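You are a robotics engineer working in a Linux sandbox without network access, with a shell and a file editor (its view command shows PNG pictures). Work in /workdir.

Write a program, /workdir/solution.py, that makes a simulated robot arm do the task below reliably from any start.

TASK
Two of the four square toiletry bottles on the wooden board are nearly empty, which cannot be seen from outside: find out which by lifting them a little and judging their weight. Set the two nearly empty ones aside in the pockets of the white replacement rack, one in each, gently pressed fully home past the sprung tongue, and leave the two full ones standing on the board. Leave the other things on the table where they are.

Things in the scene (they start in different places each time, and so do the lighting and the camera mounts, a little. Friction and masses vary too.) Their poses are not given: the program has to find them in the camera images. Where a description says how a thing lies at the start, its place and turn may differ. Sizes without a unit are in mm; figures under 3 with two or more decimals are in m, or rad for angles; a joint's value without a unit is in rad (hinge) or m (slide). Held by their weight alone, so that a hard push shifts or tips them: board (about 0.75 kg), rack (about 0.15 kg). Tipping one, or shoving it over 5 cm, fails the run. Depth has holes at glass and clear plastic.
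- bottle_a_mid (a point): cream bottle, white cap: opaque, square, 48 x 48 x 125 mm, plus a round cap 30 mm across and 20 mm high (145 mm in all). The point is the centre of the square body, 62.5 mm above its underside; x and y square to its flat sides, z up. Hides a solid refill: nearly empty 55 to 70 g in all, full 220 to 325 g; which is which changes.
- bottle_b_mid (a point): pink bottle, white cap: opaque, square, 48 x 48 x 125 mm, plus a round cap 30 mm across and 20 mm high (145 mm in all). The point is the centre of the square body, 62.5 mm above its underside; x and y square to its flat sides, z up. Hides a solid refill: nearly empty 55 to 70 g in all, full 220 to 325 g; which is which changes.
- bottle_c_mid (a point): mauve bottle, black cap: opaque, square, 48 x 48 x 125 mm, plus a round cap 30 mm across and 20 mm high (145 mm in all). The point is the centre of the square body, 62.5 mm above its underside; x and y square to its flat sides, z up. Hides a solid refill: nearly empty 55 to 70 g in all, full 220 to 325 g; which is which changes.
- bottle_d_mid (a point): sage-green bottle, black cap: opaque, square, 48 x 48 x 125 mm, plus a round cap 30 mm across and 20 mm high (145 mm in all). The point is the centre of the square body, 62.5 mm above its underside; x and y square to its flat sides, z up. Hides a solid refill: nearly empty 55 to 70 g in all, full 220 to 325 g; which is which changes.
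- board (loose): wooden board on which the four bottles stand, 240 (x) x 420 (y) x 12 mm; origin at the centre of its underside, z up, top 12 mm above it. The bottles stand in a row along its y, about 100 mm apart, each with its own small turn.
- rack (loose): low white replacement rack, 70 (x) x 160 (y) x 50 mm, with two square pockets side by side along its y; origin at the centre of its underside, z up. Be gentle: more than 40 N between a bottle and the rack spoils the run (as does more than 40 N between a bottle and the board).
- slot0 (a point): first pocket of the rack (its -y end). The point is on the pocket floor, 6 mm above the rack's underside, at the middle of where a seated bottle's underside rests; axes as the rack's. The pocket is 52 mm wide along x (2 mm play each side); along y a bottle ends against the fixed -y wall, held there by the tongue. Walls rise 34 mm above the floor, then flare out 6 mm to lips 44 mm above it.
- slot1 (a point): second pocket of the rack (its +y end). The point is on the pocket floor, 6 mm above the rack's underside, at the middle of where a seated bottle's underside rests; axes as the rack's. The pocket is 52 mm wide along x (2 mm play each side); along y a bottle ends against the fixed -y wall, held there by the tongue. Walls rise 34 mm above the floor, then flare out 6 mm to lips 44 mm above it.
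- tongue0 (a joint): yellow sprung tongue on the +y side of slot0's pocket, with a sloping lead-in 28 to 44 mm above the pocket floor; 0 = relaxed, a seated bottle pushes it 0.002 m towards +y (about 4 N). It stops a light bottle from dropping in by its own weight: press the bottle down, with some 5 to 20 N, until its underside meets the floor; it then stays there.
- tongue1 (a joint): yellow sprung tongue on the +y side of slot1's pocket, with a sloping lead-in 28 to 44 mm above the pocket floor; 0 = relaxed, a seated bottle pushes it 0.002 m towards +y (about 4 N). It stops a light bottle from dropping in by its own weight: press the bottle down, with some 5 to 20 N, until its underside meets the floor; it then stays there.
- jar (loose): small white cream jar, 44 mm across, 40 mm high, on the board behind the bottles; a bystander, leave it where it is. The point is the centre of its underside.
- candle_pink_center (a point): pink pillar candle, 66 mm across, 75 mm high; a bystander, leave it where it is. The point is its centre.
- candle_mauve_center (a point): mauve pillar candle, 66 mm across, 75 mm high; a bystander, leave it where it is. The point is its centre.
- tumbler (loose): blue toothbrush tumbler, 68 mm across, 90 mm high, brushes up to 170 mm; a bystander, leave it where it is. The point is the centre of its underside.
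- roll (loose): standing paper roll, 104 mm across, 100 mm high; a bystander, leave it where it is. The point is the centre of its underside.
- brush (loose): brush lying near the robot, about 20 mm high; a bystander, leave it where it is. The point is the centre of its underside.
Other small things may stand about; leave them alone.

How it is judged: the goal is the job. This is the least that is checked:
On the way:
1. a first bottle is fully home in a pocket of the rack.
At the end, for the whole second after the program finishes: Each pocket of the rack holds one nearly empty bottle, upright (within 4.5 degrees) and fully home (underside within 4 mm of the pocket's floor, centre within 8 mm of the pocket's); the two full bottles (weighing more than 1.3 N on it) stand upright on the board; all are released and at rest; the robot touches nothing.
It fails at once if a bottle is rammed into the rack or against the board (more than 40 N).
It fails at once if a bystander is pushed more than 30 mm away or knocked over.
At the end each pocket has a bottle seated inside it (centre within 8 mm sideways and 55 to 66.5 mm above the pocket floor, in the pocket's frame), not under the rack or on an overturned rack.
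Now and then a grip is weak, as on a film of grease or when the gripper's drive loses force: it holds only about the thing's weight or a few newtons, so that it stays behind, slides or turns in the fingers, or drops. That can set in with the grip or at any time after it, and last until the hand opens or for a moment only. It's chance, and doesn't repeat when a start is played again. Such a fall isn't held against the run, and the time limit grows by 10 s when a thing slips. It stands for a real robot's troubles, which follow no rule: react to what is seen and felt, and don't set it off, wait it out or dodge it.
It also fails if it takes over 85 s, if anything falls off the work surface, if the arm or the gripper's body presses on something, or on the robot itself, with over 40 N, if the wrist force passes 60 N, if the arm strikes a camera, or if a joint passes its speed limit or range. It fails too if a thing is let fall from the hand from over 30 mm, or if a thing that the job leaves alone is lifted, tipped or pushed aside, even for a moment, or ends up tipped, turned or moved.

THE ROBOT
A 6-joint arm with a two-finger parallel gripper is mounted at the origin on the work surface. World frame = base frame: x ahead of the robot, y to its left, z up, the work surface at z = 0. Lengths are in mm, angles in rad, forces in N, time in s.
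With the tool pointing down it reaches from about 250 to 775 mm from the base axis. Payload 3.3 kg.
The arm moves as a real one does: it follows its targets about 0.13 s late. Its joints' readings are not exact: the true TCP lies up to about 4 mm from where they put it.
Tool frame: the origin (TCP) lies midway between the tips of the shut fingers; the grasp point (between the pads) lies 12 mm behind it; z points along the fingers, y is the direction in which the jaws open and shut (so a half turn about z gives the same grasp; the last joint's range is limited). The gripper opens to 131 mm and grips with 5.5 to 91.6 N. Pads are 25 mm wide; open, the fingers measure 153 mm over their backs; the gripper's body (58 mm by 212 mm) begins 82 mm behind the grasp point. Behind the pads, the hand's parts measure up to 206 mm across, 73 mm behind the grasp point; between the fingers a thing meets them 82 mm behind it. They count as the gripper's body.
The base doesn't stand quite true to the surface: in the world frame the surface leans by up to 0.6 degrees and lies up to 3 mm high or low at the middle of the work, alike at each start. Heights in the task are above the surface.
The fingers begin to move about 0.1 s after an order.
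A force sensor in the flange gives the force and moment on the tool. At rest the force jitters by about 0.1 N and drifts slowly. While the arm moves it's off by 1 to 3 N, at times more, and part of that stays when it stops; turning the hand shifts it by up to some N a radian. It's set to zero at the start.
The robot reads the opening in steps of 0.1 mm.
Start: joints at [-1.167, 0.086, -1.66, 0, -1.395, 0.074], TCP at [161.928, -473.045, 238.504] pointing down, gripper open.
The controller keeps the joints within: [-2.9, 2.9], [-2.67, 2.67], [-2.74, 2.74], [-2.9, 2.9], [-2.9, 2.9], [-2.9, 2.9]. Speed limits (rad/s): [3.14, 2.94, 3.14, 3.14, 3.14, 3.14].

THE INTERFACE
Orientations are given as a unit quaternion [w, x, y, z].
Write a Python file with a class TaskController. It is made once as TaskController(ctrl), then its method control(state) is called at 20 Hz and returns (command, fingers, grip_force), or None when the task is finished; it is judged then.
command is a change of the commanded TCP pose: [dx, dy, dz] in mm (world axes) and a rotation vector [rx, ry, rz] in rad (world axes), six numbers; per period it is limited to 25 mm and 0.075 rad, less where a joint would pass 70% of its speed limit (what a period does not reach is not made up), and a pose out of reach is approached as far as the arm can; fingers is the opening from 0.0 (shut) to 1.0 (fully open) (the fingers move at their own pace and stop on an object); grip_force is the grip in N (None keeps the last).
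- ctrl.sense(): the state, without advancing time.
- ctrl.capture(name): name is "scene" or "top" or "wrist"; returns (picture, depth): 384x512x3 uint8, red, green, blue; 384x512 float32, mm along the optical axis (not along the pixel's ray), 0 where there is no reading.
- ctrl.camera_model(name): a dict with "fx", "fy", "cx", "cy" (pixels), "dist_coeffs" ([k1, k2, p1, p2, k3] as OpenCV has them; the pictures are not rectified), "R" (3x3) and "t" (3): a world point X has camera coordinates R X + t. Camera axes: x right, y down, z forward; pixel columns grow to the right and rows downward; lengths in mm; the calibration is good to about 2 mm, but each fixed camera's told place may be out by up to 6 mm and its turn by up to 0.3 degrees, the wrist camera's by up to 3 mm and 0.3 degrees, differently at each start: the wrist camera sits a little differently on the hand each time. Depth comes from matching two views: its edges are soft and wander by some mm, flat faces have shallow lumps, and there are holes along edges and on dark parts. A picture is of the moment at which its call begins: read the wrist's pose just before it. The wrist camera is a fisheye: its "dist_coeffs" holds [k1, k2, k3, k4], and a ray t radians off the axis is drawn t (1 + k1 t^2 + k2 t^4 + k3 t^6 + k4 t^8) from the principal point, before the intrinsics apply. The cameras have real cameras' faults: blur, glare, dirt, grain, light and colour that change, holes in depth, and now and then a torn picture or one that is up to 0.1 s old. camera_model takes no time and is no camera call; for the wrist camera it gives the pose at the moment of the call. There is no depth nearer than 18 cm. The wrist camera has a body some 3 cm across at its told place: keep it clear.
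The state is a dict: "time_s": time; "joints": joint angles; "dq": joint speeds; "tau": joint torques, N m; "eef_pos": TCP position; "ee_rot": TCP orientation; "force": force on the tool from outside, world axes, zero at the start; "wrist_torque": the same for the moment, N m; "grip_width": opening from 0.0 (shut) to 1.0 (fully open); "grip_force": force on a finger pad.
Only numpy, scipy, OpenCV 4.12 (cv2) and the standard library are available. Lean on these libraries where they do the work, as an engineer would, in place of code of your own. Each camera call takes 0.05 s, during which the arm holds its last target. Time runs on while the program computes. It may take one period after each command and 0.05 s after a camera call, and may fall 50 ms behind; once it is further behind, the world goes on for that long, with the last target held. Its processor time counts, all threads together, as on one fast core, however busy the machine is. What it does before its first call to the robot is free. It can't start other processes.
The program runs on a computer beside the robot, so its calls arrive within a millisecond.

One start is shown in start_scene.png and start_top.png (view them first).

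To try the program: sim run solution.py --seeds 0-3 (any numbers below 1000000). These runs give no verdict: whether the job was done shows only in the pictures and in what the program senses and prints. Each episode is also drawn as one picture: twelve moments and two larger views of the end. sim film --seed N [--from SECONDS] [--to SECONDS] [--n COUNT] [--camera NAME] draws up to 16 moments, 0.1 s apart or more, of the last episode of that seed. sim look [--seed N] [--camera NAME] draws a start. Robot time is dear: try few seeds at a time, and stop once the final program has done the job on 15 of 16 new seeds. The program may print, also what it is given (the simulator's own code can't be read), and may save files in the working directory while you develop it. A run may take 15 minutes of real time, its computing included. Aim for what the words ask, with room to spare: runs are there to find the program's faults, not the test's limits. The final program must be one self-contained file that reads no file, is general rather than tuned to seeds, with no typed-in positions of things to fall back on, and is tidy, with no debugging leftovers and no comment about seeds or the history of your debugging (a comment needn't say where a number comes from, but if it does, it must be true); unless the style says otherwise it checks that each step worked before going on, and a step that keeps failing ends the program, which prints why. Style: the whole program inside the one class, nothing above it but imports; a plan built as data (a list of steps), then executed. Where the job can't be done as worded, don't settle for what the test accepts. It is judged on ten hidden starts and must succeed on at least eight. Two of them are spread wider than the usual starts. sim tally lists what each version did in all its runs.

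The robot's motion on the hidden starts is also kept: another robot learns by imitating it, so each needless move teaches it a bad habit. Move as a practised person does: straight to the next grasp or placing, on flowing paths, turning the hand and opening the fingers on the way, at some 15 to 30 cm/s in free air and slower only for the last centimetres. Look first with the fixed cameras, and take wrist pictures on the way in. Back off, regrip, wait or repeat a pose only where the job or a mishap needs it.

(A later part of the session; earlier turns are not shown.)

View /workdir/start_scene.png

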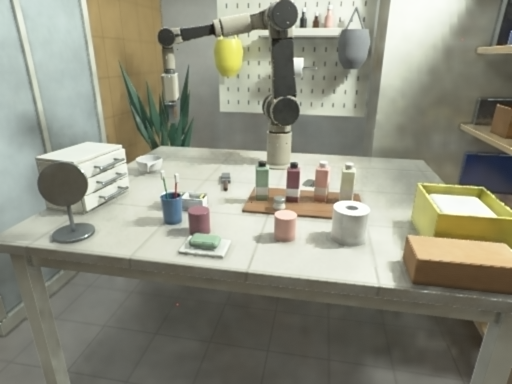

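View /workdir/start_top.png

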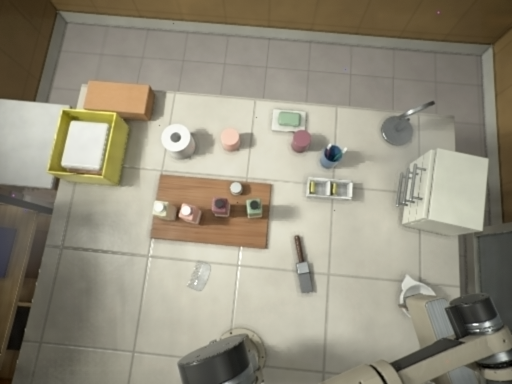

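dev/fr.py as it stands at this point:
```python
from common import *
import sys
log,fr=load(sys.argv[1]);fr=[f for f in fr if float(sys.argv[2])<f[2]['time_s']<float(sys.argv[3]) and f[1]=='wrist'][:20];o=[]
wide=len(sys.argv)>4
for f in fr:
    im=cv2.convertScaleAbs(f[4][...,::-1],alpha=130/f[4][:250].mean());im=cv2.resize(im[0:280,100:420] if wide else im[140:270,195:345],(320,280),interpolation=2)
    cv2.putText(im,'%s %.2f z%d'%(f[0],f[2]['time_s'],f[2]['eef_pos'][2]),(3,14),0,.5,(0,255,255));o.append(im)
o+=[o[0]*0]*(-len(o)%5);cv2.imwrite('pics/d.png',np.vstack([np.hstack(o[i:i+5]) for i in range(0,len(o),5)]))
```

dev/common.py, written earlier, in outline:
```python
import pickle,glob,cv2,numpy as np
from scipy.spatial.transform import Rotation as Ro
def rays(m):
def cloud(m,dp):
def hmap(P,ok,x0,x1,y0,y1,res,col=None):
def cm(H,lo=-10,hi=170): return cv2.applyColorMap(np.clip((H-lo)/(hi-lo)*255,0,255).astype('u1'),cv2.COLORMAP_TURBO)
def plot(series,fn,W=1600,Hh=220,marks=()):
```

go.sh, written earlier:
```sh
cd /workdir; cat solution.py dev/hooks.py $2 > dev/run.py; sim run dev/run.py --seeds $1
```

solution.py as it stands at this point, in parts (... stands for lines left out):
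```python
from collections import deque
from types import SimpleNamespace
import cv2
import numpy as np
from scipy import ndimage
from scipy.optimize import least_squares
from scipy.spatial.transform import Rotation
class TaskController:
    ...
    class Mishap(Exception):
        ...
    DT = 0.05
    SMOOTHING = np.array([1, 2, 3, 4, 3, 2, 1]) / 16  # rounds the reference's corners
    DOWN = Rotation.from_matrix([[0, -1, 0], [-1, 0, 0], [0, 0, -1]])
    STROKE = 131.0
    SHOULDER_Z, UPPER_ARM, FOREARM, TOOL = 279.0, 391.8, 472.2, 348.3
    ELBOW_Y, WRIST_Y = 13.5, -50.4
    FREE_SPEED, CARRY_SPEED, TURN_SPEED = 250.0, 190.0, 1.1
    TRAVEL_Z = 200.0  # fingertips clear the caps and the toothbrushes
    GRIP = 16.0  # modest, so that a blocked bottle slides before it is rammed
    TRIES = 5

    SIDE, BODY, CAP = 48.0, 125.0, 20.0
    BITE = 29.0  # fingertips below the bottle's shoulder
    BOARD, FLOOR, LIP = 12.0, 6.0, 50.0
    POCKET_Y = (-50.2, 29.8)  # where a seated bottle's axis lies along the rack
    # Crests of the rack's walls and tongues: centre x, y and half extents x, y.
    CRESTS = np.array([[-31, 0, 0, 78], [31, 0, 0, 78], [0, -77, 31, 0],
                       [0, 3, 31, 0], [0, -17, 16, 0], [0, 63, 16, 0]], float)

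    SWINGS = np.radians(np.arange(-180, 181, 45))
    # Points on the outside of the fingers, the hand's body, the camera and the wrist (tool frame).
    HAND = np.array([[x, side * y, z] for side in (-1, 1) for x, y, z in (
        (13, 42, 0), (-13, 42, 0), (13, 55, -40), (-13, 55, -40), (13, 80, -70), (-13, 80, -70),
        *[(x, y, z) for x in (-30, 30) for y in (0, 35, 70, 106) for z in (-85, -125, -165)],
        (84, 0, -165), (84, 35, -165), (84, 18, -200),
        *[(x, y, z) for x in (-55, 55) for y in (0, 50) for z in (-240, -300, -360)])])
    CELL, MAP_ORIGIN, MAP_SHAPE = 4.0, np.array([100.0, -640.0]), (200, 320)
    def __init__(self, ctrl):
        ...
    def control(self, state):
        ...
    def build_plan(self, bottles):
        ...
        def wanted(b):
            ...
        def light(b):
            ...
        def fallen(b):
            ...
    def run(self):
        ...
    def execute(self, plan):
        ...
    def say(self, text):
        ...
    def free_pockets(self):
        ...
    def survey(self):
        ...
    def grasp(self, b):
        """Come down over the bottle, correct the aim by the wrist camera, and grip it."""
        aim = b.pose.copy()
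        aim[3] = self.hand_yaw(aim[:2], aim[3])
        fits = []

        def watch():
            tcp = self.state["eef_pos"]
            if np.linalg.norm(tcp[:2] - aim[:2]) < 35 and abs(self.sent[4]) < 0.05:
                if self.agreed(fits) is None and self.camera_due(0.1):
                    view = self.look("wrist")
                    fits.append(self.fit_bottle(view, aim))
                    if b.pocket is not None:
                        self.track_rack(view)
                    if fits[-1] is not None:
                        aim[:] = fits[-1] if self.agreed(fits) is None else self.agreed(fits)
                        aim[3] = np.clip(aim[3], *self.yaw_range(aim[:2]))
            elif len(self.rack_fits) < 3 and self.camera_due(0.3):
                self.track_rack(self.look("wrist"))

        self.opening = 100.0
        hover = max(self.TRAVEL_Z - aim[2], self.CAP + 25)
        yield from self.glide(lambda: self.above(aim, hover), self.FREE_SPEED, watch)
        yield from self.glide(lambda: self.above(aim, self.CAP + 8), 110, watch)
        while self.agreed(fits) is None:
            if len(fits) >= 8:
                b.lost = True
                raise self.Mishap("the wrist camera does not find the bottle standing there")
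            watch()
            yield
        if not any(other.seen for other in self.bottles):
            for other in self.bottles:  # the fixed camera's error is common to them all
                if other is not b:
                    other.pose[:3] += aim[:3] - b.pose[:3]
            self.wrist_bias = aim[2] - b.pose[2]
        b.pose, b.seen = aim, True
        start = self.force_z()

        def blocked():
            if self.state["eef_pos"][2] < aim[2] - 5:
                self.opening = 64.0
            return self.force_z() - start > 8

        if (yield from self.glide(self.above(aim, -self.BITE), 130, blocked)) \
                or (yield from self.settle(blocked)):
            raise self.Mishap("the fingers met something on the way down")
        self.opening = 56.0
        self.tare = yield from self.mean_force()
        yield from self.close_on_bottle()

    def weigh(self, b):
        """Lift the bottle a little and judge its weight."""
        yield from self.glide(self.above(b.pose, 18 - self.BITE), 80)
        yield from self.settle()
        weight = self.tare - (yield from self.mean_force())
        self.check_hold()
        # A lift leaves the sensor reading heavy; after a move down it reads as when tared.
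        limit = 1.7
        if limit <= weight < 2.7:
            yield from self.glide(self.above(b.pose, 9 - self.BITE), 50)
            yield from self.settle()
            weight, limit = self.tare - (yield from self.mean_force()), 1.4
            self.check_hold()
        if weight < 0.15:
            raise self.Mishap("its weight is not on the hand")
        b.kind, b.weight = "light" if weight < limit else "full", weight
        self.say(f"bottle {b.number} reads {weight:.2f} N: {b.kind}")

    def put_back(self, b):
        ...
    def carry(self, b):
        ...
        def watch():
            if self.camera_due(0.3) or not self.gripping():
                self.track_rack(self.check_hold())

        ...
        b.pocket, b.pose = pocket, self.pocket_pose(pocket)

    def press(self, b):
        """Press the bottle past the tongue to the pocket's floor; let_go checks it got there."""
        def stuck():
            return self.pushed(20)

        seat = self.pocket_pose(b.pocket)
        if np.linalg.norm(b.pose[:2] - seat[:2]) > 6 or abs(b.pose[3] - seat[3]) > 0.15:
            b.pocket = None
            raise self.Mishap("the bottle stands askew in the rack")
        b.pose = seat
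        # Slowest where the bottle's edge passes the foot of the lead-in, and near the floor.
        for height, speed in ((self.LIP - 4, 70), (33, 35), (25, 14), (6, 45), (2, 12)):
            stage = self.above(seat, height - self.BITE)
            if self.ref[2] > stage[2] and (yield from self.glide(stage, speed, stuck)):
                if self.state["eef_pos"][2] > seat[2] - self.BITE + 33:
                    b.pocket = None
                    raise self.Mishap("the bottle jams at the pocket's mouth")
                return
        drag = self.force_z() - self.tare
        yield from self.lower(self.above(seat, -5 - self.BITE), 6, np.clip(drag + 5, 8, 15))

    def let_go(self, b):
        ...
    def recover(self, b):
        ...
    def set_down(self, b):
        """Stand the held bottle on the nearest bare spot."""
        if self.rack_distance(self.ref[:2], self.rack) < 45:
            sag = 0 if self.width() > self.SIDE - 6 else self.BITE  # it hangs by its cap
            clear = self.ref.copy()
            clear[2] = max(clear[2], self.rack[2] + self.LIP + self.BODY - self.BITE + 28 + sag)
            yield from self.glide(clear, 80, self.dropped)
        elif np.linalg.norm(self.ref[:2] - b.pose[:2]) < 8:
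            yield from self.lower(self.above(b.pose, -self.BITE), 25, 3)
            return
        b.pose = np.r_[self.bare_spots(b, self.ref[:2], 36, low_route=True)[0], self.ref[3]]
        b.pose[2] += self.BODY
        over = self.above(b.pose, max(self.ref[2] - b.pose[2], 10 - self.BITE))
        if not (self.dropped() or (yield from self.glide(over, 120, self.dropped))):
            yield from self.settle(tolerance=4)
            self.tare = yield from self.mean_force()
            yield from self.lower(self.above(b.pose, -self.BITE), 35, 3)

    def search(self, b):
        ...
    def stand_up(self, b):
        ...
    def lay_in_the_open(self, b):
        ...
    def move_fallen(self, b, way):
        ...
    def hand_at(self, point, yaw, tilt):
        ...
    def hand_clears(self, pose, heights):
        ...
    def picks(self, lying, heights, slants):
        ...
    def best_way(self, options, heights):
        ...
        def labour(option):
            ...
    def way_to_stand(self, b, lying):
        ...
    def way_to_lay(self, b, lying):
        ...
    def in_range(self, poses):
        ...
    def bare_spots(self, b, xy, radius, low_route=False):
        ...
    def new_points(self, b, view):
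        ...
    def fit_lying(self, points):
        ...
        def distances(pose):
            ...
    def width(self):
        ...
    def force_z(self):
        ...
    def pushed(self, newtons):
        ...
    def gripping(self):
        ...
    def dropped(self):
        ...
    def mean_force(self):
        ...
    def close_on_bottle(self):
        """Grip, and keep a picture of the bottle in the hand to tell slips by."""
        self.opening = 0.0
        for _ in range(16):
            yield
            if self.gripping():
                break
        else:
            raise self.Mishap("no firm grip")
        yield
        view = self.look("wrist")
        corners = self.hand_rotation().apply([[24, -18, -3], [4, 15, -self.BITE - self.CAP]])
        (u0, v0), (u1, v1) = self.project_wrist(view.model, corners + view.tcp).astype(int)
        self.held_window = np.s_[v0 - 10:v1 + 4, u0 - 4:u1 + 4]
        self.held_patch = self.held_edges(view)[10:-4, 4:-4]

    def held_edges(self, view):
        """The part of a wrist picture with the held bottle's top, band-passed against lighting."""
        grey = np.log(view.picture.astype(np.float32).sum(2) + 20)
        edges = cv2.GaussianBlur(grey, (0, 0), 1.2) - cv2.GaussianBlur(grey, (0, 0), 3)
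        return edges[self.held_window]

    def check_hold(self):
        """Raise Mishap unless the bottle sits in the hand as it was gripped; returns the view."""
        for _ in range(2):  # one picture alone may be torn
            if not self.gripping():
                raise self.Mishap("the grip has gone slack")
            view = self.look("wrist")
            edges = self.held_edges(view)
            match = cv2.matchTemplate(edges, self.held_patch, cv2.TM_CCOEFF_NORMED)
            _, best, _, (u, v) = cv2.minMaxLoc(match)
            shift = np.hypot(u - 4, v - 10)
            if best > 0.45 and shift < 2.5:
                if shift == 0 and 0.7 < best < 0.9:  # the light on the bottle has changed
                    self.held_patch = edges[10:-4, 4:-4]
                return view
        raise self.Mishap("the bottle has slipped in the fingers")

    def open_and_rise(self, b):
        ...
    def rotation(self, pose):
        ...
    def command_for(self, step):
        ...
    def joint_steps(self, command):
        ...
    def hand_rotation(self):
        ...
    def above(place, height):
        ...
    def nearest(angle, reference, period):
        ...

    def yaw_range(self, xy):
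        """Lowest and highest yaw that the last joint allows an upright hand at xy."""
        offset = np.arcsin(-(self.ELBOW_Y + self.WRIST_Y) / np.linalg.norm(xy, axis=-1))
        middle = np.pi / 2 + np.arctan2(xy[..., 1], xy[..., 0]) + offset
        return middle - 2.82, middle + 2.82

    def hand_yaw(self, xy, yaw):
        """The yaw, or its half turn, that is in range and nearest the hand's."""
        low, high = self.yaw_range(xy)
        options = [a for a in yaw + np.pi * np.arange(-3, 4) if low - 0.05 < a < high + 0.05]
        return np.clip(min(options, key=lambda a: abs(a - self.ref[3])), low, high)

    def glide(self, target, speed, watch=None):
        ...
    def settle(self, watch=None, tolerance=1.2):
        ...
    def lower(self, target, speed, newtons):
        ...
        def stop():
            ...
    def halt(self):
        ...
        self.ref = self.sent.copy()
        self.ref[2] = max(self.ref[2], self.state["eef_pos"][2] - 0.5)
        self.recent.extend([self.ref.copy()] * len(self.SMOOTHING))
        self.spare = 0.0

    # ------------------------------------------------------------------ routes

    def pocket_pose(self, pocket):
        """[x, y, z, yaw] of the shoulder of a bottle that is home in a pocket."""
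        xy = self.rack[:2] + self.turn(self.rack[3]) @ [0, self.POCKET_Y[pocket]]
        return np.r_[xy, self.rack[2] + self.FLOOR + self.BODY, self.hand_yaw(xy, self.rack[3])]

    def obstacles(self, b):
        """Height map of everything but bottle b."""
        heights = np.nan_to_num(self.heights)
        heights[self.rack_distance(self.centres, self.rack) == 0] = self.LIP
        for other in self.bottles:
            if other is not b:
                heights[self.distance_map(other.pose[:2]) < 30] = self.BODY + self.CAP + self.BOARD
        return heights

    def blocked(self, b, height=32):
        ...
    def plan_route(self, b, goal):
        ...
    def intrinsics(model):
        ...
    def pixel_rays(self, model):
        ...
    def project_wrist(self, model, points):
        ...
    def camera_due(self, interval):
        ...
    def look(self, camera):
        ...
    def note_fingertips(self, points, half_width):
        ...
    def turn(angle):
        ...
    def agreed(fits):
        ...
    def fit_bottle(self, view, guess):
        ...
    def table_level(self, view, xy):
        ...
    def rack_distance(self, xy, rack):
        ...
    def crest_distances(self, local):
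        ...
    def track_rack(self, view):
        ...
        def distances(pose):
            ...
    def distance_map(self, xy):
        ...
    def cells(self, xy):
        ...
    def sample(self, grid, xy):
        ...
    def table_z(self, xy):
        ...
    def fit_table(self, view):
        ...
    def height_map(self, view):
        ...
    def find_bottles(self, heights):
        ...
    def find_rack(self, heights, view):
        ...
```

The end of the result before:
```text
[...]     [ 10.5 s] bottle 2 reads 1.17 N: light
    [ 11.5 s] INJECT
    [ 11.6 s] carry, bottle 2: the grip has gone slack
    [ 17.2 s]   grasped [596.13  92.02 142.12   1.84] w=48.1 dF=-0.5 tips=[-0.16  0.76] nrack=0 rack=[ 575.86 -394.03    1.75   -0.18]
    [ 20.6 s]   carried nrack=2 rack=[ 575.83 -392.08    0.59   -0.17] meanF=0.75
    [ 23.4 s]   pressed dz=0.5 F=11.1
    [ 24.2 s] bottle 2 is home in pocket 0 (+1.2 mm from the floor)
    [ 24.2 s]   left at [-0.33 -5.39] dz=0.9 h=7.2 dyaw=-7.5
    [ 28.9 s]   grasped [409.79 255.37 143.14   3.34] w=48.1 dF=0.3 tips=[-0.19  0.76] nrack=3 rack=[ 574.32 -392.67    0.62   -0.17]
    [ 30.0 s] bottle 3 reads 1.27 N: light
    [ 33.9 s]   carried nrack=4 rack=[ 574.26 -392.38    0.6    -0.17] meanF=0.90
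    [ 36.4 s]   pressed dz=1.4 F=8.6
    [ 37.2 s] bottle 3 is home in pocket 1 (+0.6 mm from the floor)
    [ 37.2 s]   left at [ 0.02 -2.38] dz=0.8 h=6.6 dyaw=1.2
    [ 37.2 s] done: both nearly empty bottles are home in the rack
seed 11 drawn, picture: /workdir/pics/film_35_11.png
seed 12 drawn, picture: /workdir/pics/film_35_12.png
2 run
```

```bash
cd /workdir; python3 - <<'E'
s=open('solution.py').read()
def rep(a,b,n=1):
    global s
    assert s.count(a)==n,(s.count(a),a); s=s.replace(a,b)
def between(a,b,new):
    global s
    assert s.count(a)==1,(s.count(a),a)
    i=s.index(a);j=s.index(b,i); s=s[:i]+new+s[j:]
rep("POCKET_Y = (-50.2, 29.8)  # where a seated bottle's axis lies along the rack\n","POCKET_Y = (-48.0, 32.0)  # where a seated bottle's axis lies along the rack\n    AIM_OFF = 2.2  # the hand aims this far to its camera's side of a pocket's fitted place\n")
between("    def pocket_pose(","    def obstacles(",'''    def pocket_pose(self, pocket, near_yaw=0.0):
        """Pose of a bottle that is home in a pocket; by default held with the camera at -y."""
        xy = self.rack[:2] + self.turn(self.rack[3]) @ [0, self.POCKET_Y[pocket]]
        yaw = self.hand_yaw(xy, self.rack[3], near_yaw)
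        xy = xy - self.turn(yaw) @ [0, self.AIM_OFF]
        return np.r_[xy, self.rack[2] + self.FLOOR + self.BODY, yaw]

''')
rep("def hand_yaw(self, xy, yaw):","def hand_yaw(self, xy, yaw, near_yaw):")
rep("in range and nearest the hand's.","in range and nearest to near_yaw.")
rep("key=lambda a: abs(a - self.ref[3])","key=lambda a: abs(a - near_yaw)")
rep("self.hand_yaw(aim[:2], aim[3])","self.hand_yaw(aim[:2], aim[3], self.ref[3])")
rep("seat = self.pocket_pose(b.pocket)","seat = self.pocket_pose(b.pocket, b.pose[3])")
open('solution.py','w').write(s)
E
sh dev/go.sh 12 dev/inj.py | cut -c1-110; sim run solution.py --seeds 100-103
```

```text
seed 12: ran (52.51 s, 0.11 s of it while the program computed)
  peaks (forces smoothed over 0.04 s; joint_speed as a share of its limit): {'wrist_N': 11.47, 'joint_speed': 
  printed:
    id 12638
    [  4.5 s]   grasped [496.22  70.57 141.88   0.39] w=47.8 dF=0.7 tips=[0.58 0.71] nrack=3 rack=[ 575.31 -39
    [  5.5 s] bottle 1 reads 3.35 N: full
    [  7.0 s]   left at [-0.2   0.15] dz=-0.1 h=11.7 dyaw=-0.4
    [  9.4 s]   grasped [486.73 186.8  142.75   0.34] w=47.8 dF=0.7 tips=[0.4  0.71] nrack=3 rack=[ 575.31 -39
    [ 10.4 s] bottle 2 reads 1.27 N: light
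    [ 11.4 s] INJECT
    [ 11.6 s] carry, bottle 2: the grip has gone slack
    [ 17.1 s]   grasped [595.77  94.59 142.08   1.82] w=48.1 dF=-0.6 tips=[0.34 0.76] nrack=0 rack=[ 575.31 -3
    [ 18.4 s] carry, bottle 2: the bottle has slipped in the fingers
    [ 23.7 s]   grasped [582.51 -99.28 128.54   1.1 ] w=47.8 dF=-0.8 tips=[0.34 0.76] nrack=0 rack=[ 575.31 -3
    [ 24.9 s] carry, bottle 2: the bottle has slipped in the fingers
    [ 31.9 s]   grasped [ 588.52 -244.36  127.25    0.44] w=47.8 dF=0.0 tips=[0.34 0.76] nrack=3 rack=[ 576.77
    [ 33.6 s]   carried nrack=8 rack=[ 576.77 -392.05    1.06   -0.17] meanF=0.67
    [ 36.5 s]   pressed dz=-0.2 F=7.9
    [ 37.3 s] bottle 2 is home in pocket 0 (+0.1 mm from the floor)
    [ 37.3 s]   left at [ 0.21 -0.74] dz=-0.3 h=6.1 dyaw=0.1
    [ 42.1 s]   grasped [411.29 252.39 143.12   0.2 ] w=48.1 dF=-0.5 tips=[0.3  0.73] nrack=3 rack=[ 576.91 -3
    [ 43.2 s] bottle 3 reads 1.41 N: light
    [ 47.1 s]   carried nrack=10 rack=[ 576.26 -392.12    1.24   -0.17] meanF=0.81
    [ 49.9 s]   pressed dz=0.4 F=10.7
    [ 50.7 s] bottle 3 is home in pocket 1 (-0.1 mm from the floor)
    [ 50.7 s]   left at [ 0.29 -0.31] dz=0.1 h=5.9 dyaw=-0.3
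    [ 50.7 s] done: both nearly empty bottles are home in the rack
seed 12 drawn, picture: /workdir/pics/film_36_12.png
1 run
seed 100: ran (34.11 s, 0.11 s of it while the program computed)
  peaks (forces smoothed over 0.04 s; joint_speed as a share of its limit): {'wrist_N': 11.95, 'joint_speed': 0.27}
  printed:
    [  5.5 s] bottle 1 reads 1.30 N: light
    [ 11.3 s] bottle 1 is home in pocket 0 (-0.5 mm from the floor)
    [ 15.7 s] bottle 2 reads 3.23 N: full
    [ 20.7 s] bottle 3 reads 3.15 N: full
    [ 25.6 s] bottle 4 reads 0.94 N: light
    [ 32.4 s] bottle 4 is home in pocket 1 (-0.4 mm from the floor)
    [ 32.4 s] done: both nearly empty bottles are home in the rack
seed 101: ran (40.1 s)
  peaks (forces smoothed over 0.04 s; joint_speed as a share of its limit): {'wrist_N': 21.06, 'joint_speed': 0.26}
  printed:
    [  5.2 s] bottle 1 reads 1.23 N: light
    [ 11.2 s] bottle 1 is home in pocket 0 (+0.5 mm from the floor)
    [ 15.9 s] bottle 2 reads 0.93 N: light
    [ 17.9 s] carry, bottle 2: the grip has gone slack
    [ 26.4 s] carry, bottle 2: the grip has gone slack
    [ 38.4 s] bottle 2 is home in pocket 1 (+0.6 mm from the floor)
    [ 38.4 s] done: both nearly empty bottles are home in the rack
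seed 102: ran (54.8 s)
  peaks (forces smoothed over 0.04 s; joint_speed as a share of its limit): {'wrist_N': 10.17, 'joint_speed': 0.39}
  printed:
    [  5.7 s] bottle 1 reads 2.90 N: full
    [ 10.6 s] bottle 2 reads 1.27 N: light
    [ 13.3 s] carry, bottle 2: the bottle has slipped in the fingers
    [ 25.6 s] bottle 2 is home in pocket 0 (-0.3 mm from the floor)
    [ 32.1 s] bottle 3 reads 2.23 N: full
    [ 36.9 s] bottle 4 reads 1.08 N: light
    [ 40.9 s] carry, bottle 4: the bottle has slipped in the fingers
    [ 53.1 s] bottle 4 is home in pocket 1 (-0.3 mm from the floor)
    [ 53.1 s] done: both nearly empty bottles are home in the rack
seed 103: ran (30.05 s)
  peaks (forces smoothed over 0.04 s; joint_speed as a share of its limit): {'wrist_N': 10.61, 'joint_speed': 0.29}
  printed:
    [  5.5 s] bottle 1 reads 1.09 N: light
    [ 11.5 s] bottle 1 is home in pocket 0 (-0.6 mm from the floor)
    [ 16.4 s] bottle 2 reads 2.78 N: full
    [ 21.4 s] bottle 3 reads 0.70 N: light
    [ 28.2 s] bottle 3 is home in pocket 1 (-0.5 mm from the floor)
    [ 28.2 s] done: both nearly empty bottles are home in the rack
seed 100 drawn, picture: /workdir/pics/film_40_100.png
seed 101 drawn, picture: /workdir/pics/film_40_101.png
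seed 102 drawn, picture: /workdir/pics/film_40_102.png
seed 103 drawn, picture: /workdir/pics/film_40_103.png
4 run
```

```bash
cd /workdir; python3 dev/fr.py 12638 17 25.2; sim film --seed 102 --from 10.3 --to 13.5 --n 8 --camera wrist; sim film --seed 101 --from 17.2 --to 32 --n 16 --camera scene
```

View /workdir/pics/d.png

```text
picture: /workdir/pics/part_1_102.png
picture: /workdir/pics/part_2_101.png
```

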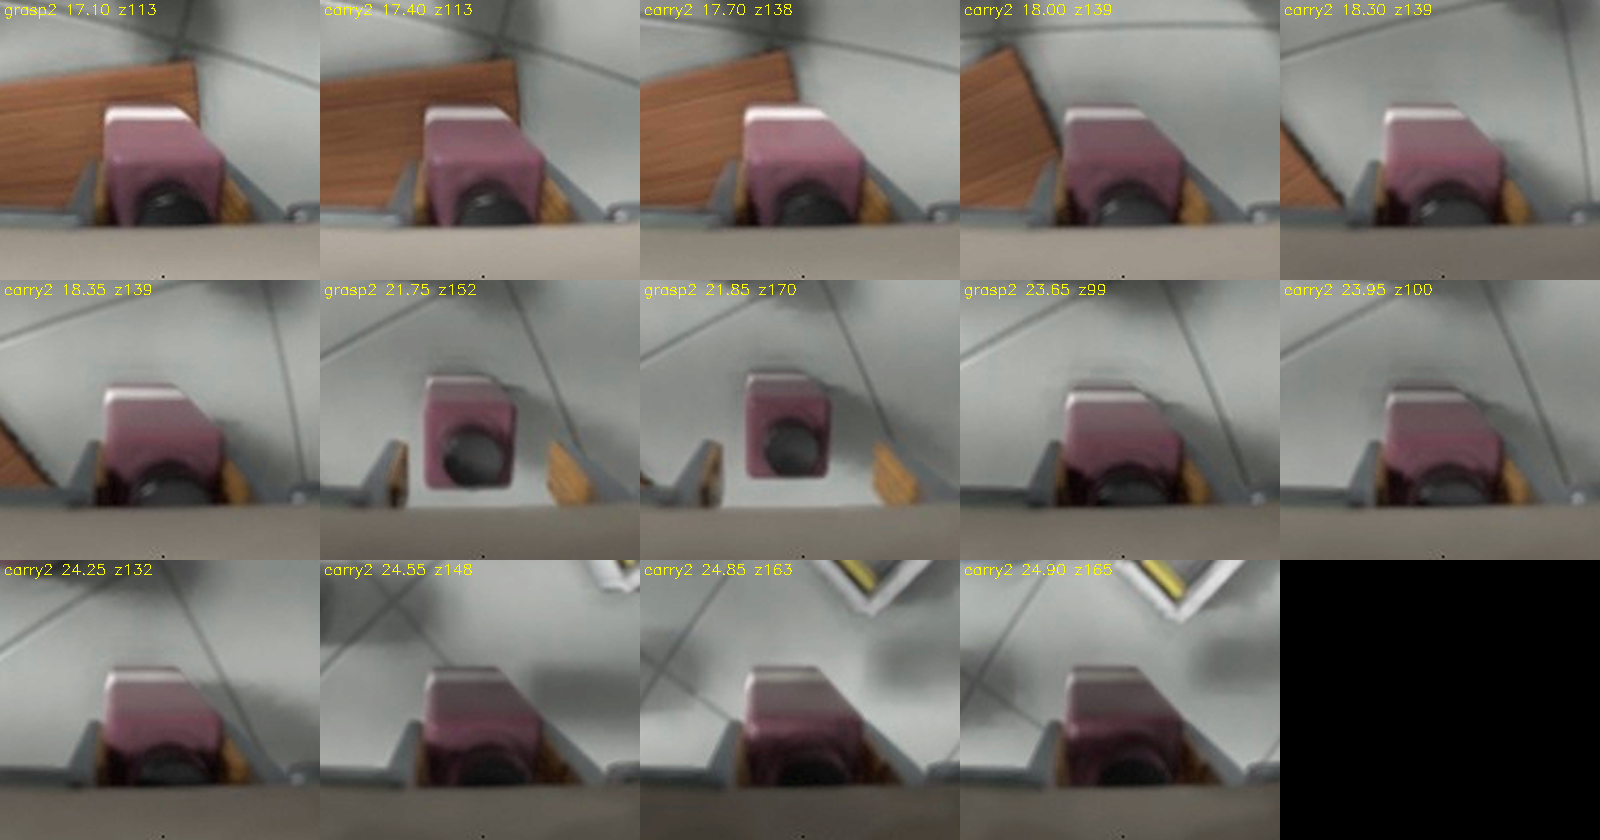

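```bash
cd /workdir; cat > dev/t12.py <<'E'
from common import *
def hp(im):
    g=np.log(im.astype('f4').sum(2)+20);return cv2.GaussianBlur(g,(0,0),1.2)-cv2.GaussianBlur(g,(0,0),3)
u0,u1,v0,v1=250,293,205,243
def m(a,b):
    r=cv2.matchTemplate(b[v0-10:v1+4,u0-4:u1+4],a[v0:v1,u0:u1],cv2.TM_CCOEFF_NORMED);_,s,_,(u,v)=cv2.minMaxLoc(r);return s,r[10,4],u-4,v-10
def slid(h,s):
    k=143/(143+s);c=np.array([250.2,158.]);return cv2.warpAffine(h,np.c_[k*np.eye(2),c*(1-k)],(512,384))
N=[];P={6:[],10:[],15:[]};X=[]
for f in sorted(glob.glob('data/r*.pkl')):
    log,fr=load(f[6:11]);prev=None
    for x in fr:
        if x[1]!='wrist':continue
        if abs(x[2]['grip_width']*131-48)>1 or x[2]['grip_force']<10 or x[0][:5] not in('grasp','weigh','carry'):prev=None;continue
        h=hp(x[4]);R=Ro.from_quat(x[2]['ee_rot'],scalar_first=True);T=(cloud(x[3],x[5])-x[2]['eef_pos'])@R.as_matrix()
        k=(x[5]>0)&(abs(T[...,0]-24)<22)&(abs(T[...,1])<14)&(T[...,2]>45)&(T[...,2]<80);fx=np.median(T[k][:,0]) if k.sum()>20 else np.nan
        if x[0][:5]=='grasp':f0=fx
        elif prev is not None:
            r=m(prev,h);N.append(r);X.append((fx-f0,k.sum()))
            if r[2] or r[3] or r[0]<.7:print(f,x[0],round(x[2]['time_s'],1),np.round(r,2))
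            for s in P:P[s].append(m(prev,slid(h,s)))
        prev=h
N=np.array(N);print(len(N),np.percentile(N[:,0],[0,1,5,50]),np.percentile(N[:,0]-N[:,1],[95,99,100]))
for s in P:
    p=np.array(P[s]);print(s,'best',np.percentile(p[:,0],[1,5,50]),'gain',np.percentile(p[:,0]-p[:,1],[1,5,50]),'shift',np.percentile(np.hypot(p[:,2],p[:,3]),[1,5,50]))
X=np.array(X);print('face',np.nanpercentile(X[:,0],[0,1,50,99,100]),np.isnan(X[:,0]).sum(),np.percentile(X[:,1],[0,5,50]))
E
python3 dev/t12.py
```

View /workdir/pics/part_1_102.png

View /workdir/pics/part_2_101.png

```text
data/r12638.pkl carry2 18.0 [0.77 0.74 1.   0.  ]
data/r12638.pkl carry2 24.6 [ 0.65  0.64 -1.    0.  ]
data/r12638.pkl carry2 24.9 [ 0.76  0.75 -1.    0.  ]
data/r39784.pkl carry3 22.9 [ 0.83  0.82 -1.    0.  ]
data/r69366.pkl weigh2 31.9 [ 0.8   0.44 -1.   -6.  ]
297 [0.65 0.79 0.89 0.97] [0.   0.01 0.35]
6 best [0.75 0.87 0.94] gain [0.16 0.23 0.41] shift [2.   2.24 3.16]
10 best [0.72 0.82 0.89] gain [0.27 0.42 0.75] shift [4.12 4.12 4.47]
15 best [0.65 0.73 0.81] gain [0.31 0.5  0.82] shift [6.08 6.32 6.32]
face [-0.51 -0.45 -0.    0.56  0.71] 0 [ 70.   78.8 101. ]
```

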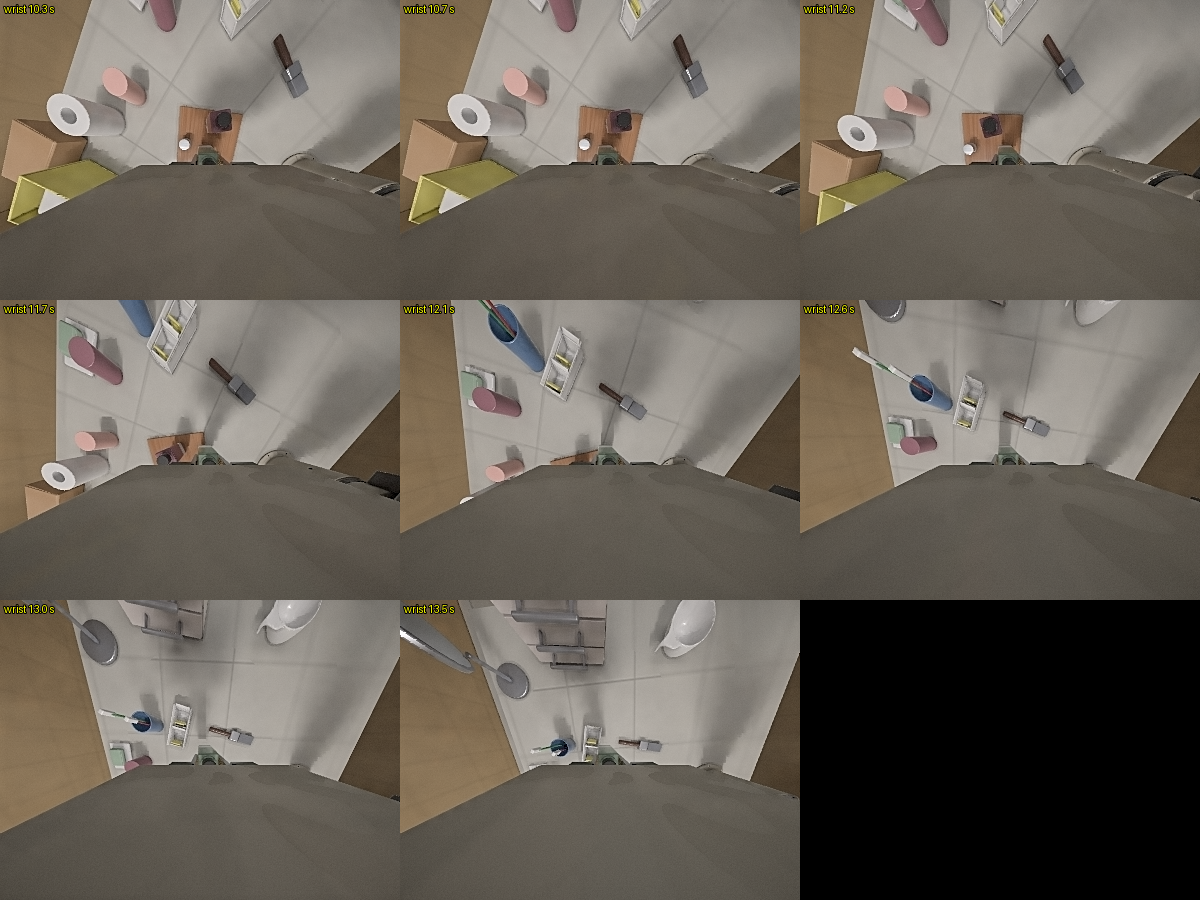

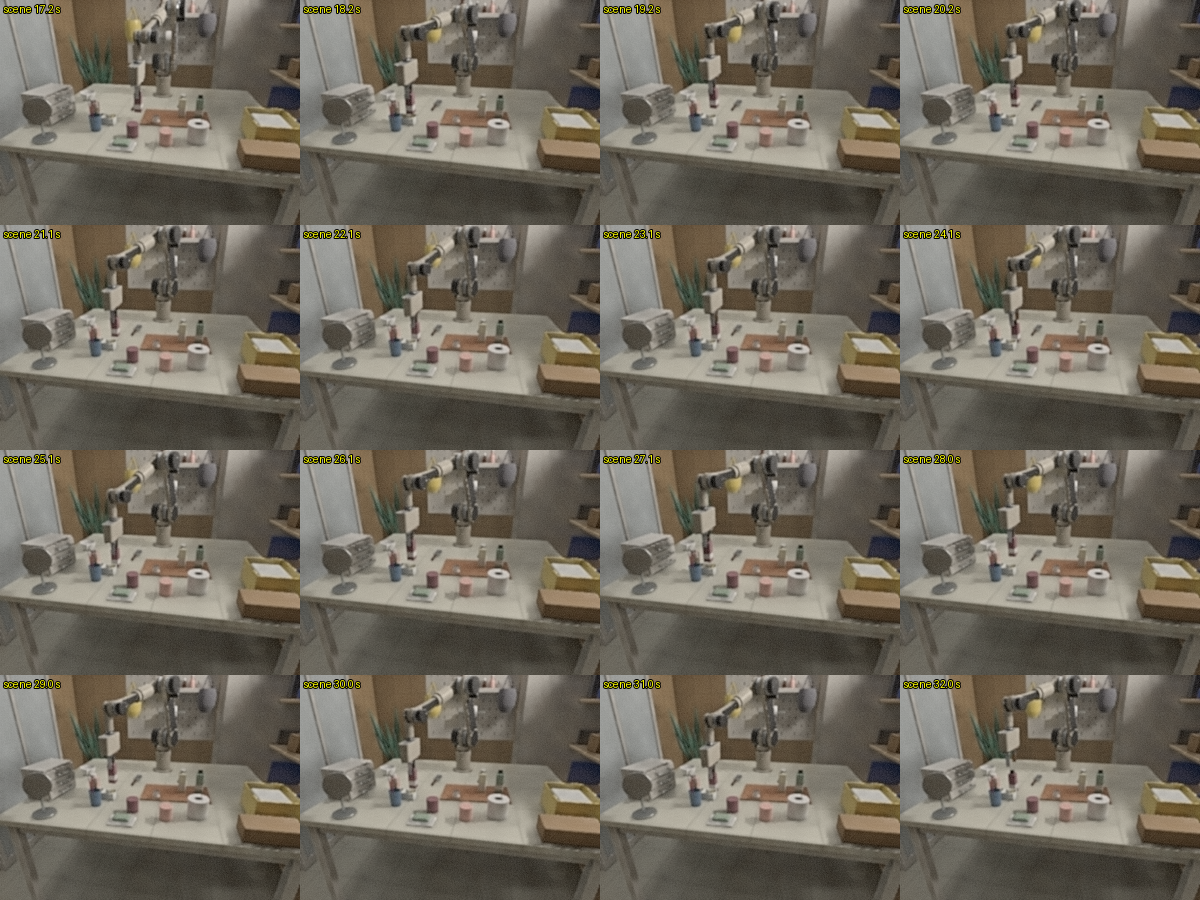

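```bash
cd /workdir; python3 - <<'E'
s=open('solution.py').read()
def rep(a,b,n=1):
    global s
    assert s.count(a)==n,(s.count(a),a); s=s.replace(a,b)
def between(a,b,new):
    global s
    assert s.count(a)==1,(s.count(a),a)
    i=s.index(a);j=s.index(b,i); s=s[:i]+new+s[j:]
rep('''        self.held_patch = self.held_edges(view)[10:-4, 4:-4]
''','''        self.held_patch, self.held_creep = self.held_edges(view)[10:-4, 4:-4], np.zeros(2)
''')
between("            _, best, _, (u, v) = cv2.minMaxLoc(match)\n            shift",'''        raise self.Mishap("the bottle has slipped''','''            _, best, _, (u, v) = cv2.minMaxLoc(match)
            gain = best - match[10, 4]  # how much better than unmoved the last picture fits
            creep = self.held_creep + ([u - 4, v - 10] if gain > 0.03 else 0)
            if best > 0.4 and gain < 0.13 and np.linalg.norm(creep) < 3.5:
                self.held_patch, self.held_creep = edges[10:-4, 4:-4], creep
                return view
''')
open('solution.py','w').write(s)
E
sh dev/go.sh 101-102
```

```text
seed 101: ran (23.67 s, 0.12 s of it while the program computed)
  peaks (forces smoothed over 0.04 s; joint_speed as a share of its limit): {'wrist_N': 11.41, 'joint_speed': 0.26}
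  printed:
    id 29156
    [  4.2 s]   grasped [461.32  -9.17 139.55   0.16] w=48.0 dF=-0.1 tips=[-1.63  1.17] nrack=3 rack=[ 617.87 -296.81    0.04   -0.  ]
    [  5.2 s] bottle 1 reads 1.26 N: light
    [  7.6 s]   carried nrack=11 rack=[ 618.31 -297.01    0.09   -0.01] meanF=1.03
    [ 10.4 s]   pressed dz=0.4 F=11.0
    [ 11.2 s] bottle 1 is home in pocket 0 (+0.6 mm from the floor)
    [ 11.2 s]   left at [-0.24 -0.69] dz=0.1 h=6.6 dyaw=-1.3
    [ 14.9 s]   grasped [499.32  77.91 140.28   0.1 ] w=48.0 dF=0.6 tips=[-2.31  1.16] nrack=3 rack=[ 618.22 -297.78   -0.04   -0.01]
    [ 16.0 s] bottle 2 reads 0.92 N: light
    [ 18.4 s]   carried nrack=10 rack=[ 618.61 -297.21    0.21   -0.01] meanF=0.89
    [ 21.1 s]   pressed dz=0.8 F=9.7
    [ 21.9 s] bottle 2 is home in pocket 1 (+0.5 mm from the floor)
    [ 21.9 s]   left at [ 0.34 -1.9 ] dz=0.6 h=6.5 dyaw=2.4
    [ 21.9 s] done: both nearly empty bottles are home in the rack
seed 102: ran (37.73 s, 0.28 s of it while the program computed)
  peaks (forces smoothed over 0.04 s; joint_speed as a share of its limit): {'wrist_N': 12.29, 'joint_speed': 0.4}
  printed:
    id 11996
    [  4.6 s]   grasped [441.77  86.44 137.52   0.81] w=47.8 dF=-0.1 tips=[1.66 0.89] nrack=3 rack=[ 571.46 -241.79   -2.01   -0.23]
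    [  5.7 s] bottle 1 reads 2.77 N: full
    [  7.2 s]   left at [0.68 0.22] dz=-0.1 h=11.6 dyaw=0.2
    [  9.5 s]   grasped [409.4  178.78 138.24   0.65] w=47.8 dF=-0.8 tips=[1.85 0.79] nrack=3 rack=[ 571.46 -241.79   -2.01   -0.23]
    [ 10.6 s] bottle 2 reads 1.02 N: light
    [ 14.0 s]   carried nrack=11 rack=[ 572.57 -240.63   -1.67   -0.22] meanF=0.90
    [ 17.0 s]   pressed dz=-0.5 F=11.1
    [ 17.8 s] bottle 2 is home in pocket 0 (-0.4 mm from the floor)
    [ 17.8 s]   left at [ 0.31 -0.1 ] dz=-0.9 h=5.6 dyaw=0.2
    [ 22.1 s]   grasped [344.94 264.05 138.99   0.43] w=47.8 dF=0.4 tips=[1.76 0.8 ] nrack=3 rack=[ 572.61 -241.41   -1.74   -0.22]
    [ 23.2 s] bottle 3 reads 2.88 N: full
    [ 24.7 s]   left at [ 0.37 -0.44] dz=-0.1 h=11.9 dyaw=0.1
    [ 27.0 s]   grasped [305.67 348.57 139.63   0.58] w=47.8 dF=0.3 tips=[1.75 0.79] nrack=3 rack=[ 572.61 -241.41   -1.74   -0.22]
    [ 28.1 s] bottle 4 reads 1.58 N: light
    [ 32.3 s]   carried nrack=10 rack=[ 572.96 -240.19   -1.69   -0.21] meanF=1.19
    [ 35.1 s]   pressed dz=0.5 F=10.5
    [ 35.9 s] bottle 4 is home in pocket 1 (-0.4 mm from the floor)
    [ 35.9 s]   left at [ 0.79 -0.81] dz=-0.1 h=5.6 dyaw=-0.0
    [ 35.9 s] done: both nearly empty bottles are home in the rack
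seed 101 drawn, picture: /workdir/pics/film_42_101.png
seed 102 drawn, picture: /workdir/pics/film_42_102.png
2 run
```

```bash
cd /workdir; cat > dev/t13.py <<'E'
from common import *
for f in sorted(glob.glob('data/r*.pkl')):
    log=pickle.load(open(f,'rb'))[0];g=np.array([l[1]['grip_force'] for l in log]);n=0
    for i in range(3,len(log)-8):
        if log[i][3]==0 and log[i+1][3]==0 and g[i]<13<g[i-1]:print(f,log[i][0],round(log[i][1]['time_s'],2),g[i-1:i+7].round(1),round(log[i+1][1]['grip_width']*131,1))
E
python3 dev/t13.py
```

```text
data/r05628.pkl weigh1 4.66 [16.1  3.1  2.   1.9  1.9  1.9  1.9  2.1] 48.0
data/r05628.pkl recover2 18.36 [15.9  0.   0.   0.   0.   0.   0.   0. ] 49.7
data/r12526.pkl press2 14.82 [15.8  0.   0.   0.   0.   0.   0.   0. ] 49.7
data/r12638.pkl recover2 11.55 [16.  0.  0.  0.  0.  0.  0.  0.] 49.7
data/r12912.pkl recover1 7.17 [15.9  0.   0.   0.   0.   0.   0.   0. ] 49.7
data/r12912.pkl stand_up1 28.15 [16.   9.   4.4 16.  16.  16.  16.  16. ] 48.0
data/r14601.pkl recover1 6.47 [16.  0.  0.  0.  0.  0.  0.  0.] 50.0
data/r22958.pkl recover2 13.07 [15.7  0.   0.   0.   0.   0.   0.   0. ] 49.8
data/r29521.pkl recover2 12.57 [15.9  0.   0.   0.   0.   0.   0.   0. ] 49.7
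data/r34085.pkl recover1 7.17 [16.  0.  0.  0.  0.  0.  0.  0.] 49.7
data/r39784.pkl recover3 15.97 [16.  0.  0.  0.  0.  0.  0.  0.] 49.7
data/r60154.pkl recover2 12.07 [15.7  0.   0.   0.   0.   0.   0.   0. ] 50.0
data/r60154.pkl stand_up2 17.84 [15.9  7.4  5.9  5.7  5.7  5.7 16.  16. ] 47.8
data/r69366.pkl recover1 6.21 [16.  0.  0.  0.  0.  0.  0.  0.] 49.7
data/r69366.pkl stand_up1 12.71 [16.2  2.9  1.3  1.2 16.1 16.  16.  16. ] 48.0
data/r69366.pkl weigh2 31.11 [16.   6.7  3.6  3.4  3.4  3.4  3.4  3.4] 48.0
```

```bash
cd /workdir; python3 - <<'E'
s=open('solution.py').read()
def rep(a,b,n=1):
    global s
    assert s.count(a)==n,(s.count(a),a); s=s.replace(a,b)
rep('''            if self.camera_due(0.3) or not self.gripping():
                self.track_rack(self.check_hold())
''','''            # Right over the pocket, that is the best place for a weakly held bottle too.
            if np.linalg.norm(self.ref[:2] - planned[:2]) > 8 or self.dropped():
                self.check_grip()
            if self.camera_due(0.3):
                self.track_rack(self.check_hold())
''')
rep('''        self.check_hold()
        # A lift''','''        self.check_grip()
        self.check_hold()
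        # A lift''')
rep('''1.4
            self.check_hold()''','''1.4
            self.check_grip()
            self.check_hold()''')
rep('''            if not self.gripping():
                raise self.Mishap("the grip has gone slack")
''','')
rep('''    def check_hold(self):''','''    def check_grip(self):
        if not self.gripping():
            raise self.Mishap("the grip has gone slack")

    def check_hold(self):''')
rep('''        def stuck():
            return self.pushed(20)
''','''        def underside():
            return self.state["eef_pos"][2] - seat[2] + self.BITE

        def stuck():
            return self.pushed(20 if 23 < underside() < 40 else 10)  # more at the tongue's lead-in
''')
rep('if self.state["eef_pos"][2] > seat[2] - self.BITE + 33:','if underside() > 33:')
rep("(6, 45)","(6, 38)")
rep("self.above(b.pose, -self.BITE), 35, 3)","self.above(b.pose, -self.BITE), 30, 3)")
open('solution.py','w').write(s)
E
sim run solution.py --seeds 200-207
```

```text
seed 200: ran (38.6 s)
  peaks (forces smoothed over 0.04 s; joint_speed as a share of its limit): {'wrist_N': 16.9, 'joint_speed': 0.27}
  printed:
    [  5.3 s] bottle 1 reads 1.20 N: light
    [ 11.2 s] bottle 1 is home in pocket 0 (+0.0 mm from the floor)
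    [ 16.1 s] bottle 2 reads 3.51 N: full
    [ 21.1 s] bottle 3 reads 0.94 N: light
    [ 24.1 s] carry, bottle 3: the grip has gone slack
    [ 36.9 s] bottle 3 is home in pocket 1 (-0.0 mm from the floor)
    [ 36.9 s] done: both nearly empty bottles are home in the rack
seed 201: ran (35.73 s, 0.13 s of it while the program computed)
  peaks (forces smoothed over 0.04 s; joint_speed as a share of its limit): {'wrist_N': 11.74, 'joint_speed': 0.26}
  printed:
    [  5.3 s] bottle 1 reads 2.71 N: full
    [ 10.2 s] bottle 2 reads 3.40 N: full
    [ 15.0 s] bottle 3 reads 1.11 N: light
    [ 21.7 s] bottle 3 is home in pocket 0 (+0.3 mm from the floor)
    [ 27.1 s] bottle 4 reads 0.92 N: light
    [ 34.0 s] bottle 4 is home in pocket 1 (+0.1 mm from the floor)
    [ 34.0 s] done: both nearly empty bottles are home in the rack
seed 202: ran (38.05 s)
  peaks (forces smoothed over 0.04 s; joint_speed as a share of its limit): {'wrist_N': 11.12, 'joint_speed': 0.26}
  printed:
    [  5.3 s] bottle 1 reads 3.49 N: full
    [ 10.3 s] bottle 2 reads 0.97 N: light
    [ 17.4 s] bottle 2 is home in pocket 0 (-0.0 mm from the floor)
    [ 23.9 s] bottle 3 reads 2.24 N: full
    [ 28.7 s] bottle 4 reads 1.13 N: light
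    [ 36.4 s] bottle 4 is home in pocket 1 (-0.0 mm from the floor)
    [ 36.4 s] done: both nearly empty bottles are home in the rack
seed 203: ran (30.56 s, 0.06 s of it while the program computed)
  peaks (forces smoothed over 0.04 s; joint_speed as a share of its limit): {'wrist_N': 11.8, 'joint_speed': 0.31}
  printed:
    [  5.4 s] bottle 1 reads 3.14 N: full
    [ 10.2 s] bottle 2 reads 1.34 N: light
    [ 17.1 s] bottle 2 is home in pocket 0 (-0.8 mm from the floor)
    [ 22.2 s] bottle 3 reads 1.11 N: light
    [ 28.9 s] bottle 3 is home in pocket 1 (-0.8 mm from the floor)
    [ 28.9 s] done: both nearly empty bottles are home in the rack
seed 204: ran (36.5 s)
  peaks (forces smoothed over 0.04 s; joint_speed as a share of its limit): {'wrist_N': 16.99, 'joint_speed': 0.23}
  printed:
    [  5.8 s] bottle 1 reads 3.45 N: full
    [ 10.8 s] bottle 2 reads 3.01 N: full
    [ 15.9 s] bottle 3 reads 0.75 N: light
    [ 22.2 s] bottle 3 is home in pocket 0 (+0.3 mm from the floor)
    [ 27.7 s] bottle 4 reads 1.11 N: light
    [ 34.6 s] bottle 4 is home in pocket 1 (-0.0 mm from the floor)
    [ 34.6 s] done: both nearly empty bottles are home in the rack
seed 205: ran (34.11 s, 0.06 s of it while the program computed)
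  peaks (forces smoothed over 0.04 s; joint_speed as a share of its limit): {'wrist_N': 10.03, 'joint_speed': 0.3}
  printed:
    [  5.4 s] bottle 1 reads 1.14 N: light
    [ 10.9 s] bottle 1 is home in pocket 0 (-0.7 mm from the floor)
    [ 16.4 s] bottle 2 reads 2.09 N: full
    [ 21.2 s] bottle 3 reads 3.41 N: full
    [ 26.2 s] bottle 4 reads 0.91 N: light
    [ 32.4 s] bottle 4 is home in pocket 1 (-0.5 mm from the floor)
    [ 32.4 s] done: both nearly empty bottles are home in the rack
seed 206: ran (34.75 s)
  peaks (forces smoothed over 0.04 s; joint_speed as a share of its limit): {'wrist_N': 11.78, 'joint_speed': 0.32}
  printed:
    [  5.5 s] bottle 1 reads 1.25 N: light
    [ 11.1 s] bottle 1 is home in pocket 0 (+0.1 mm from the floor)
    [ 15.7 s] bottle 2 reads 2.76 N: full
    [ 20.6 s] bottle 3 reads 3.58 N: full
    [ 25.8 s] bottle 4 reads 1.25 N: light
    [ 32.9 s] bottle 4 is home in pocket 1 (-0.0 mm from the floor)
    [ 32.9 s] done: both nearly empty bottles are home in the rack
seed 207: ran (41.65 s, 0.15 s of it while the program computed)
  peaks (forces smoothed over 0.04 s; joint_speed as a share of its limit): {'wrist_N': 26.6, 'joint_speed': 0.23}
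  printed:
    [  5.6 s] weigh, bottle 1: the bottle has slipped in the fingers
    [  9.9 s] bottle 1 reads 3.08 N: full
    [ 15.1 s] bottle 2 reads 0.84 N: light
    [ 22.1 s] bottle 2 is home in pocket 0 (-0.7 mm from the floor)
    [ 27.4 s] bottle 3 reads 2.76 N: full
    [ 32.4 s] bottle 4 reads 1.17 N: light
    [ 40.0 s] bottle 4 is home in pocket 1 (-0.8 mm from the floor)
    [ 40.0 s] done: both nearly empty bottles are home in the rack
seed 200 drawn, picture: /workdir/pics/film_50_200.png
seed 201 drawn, picture: /workdir/pics/film_50_201.png
seed 202 drawn, picture: /workdir/pics/film_50_202.png
seed 203 drawn, picture: /workdir/pics/film_50_203.png
seed 204 drawn, picture: /workdir/pics/film_50_204.png
seed 205 drawn, picture: /workdir/pics/film_50_205.png
seed 206 drawn, picture: /workdir/pics/film_50_206.png
seed 207 drawn, picture: /workdir/pics/film_50_207.png
8 run
```

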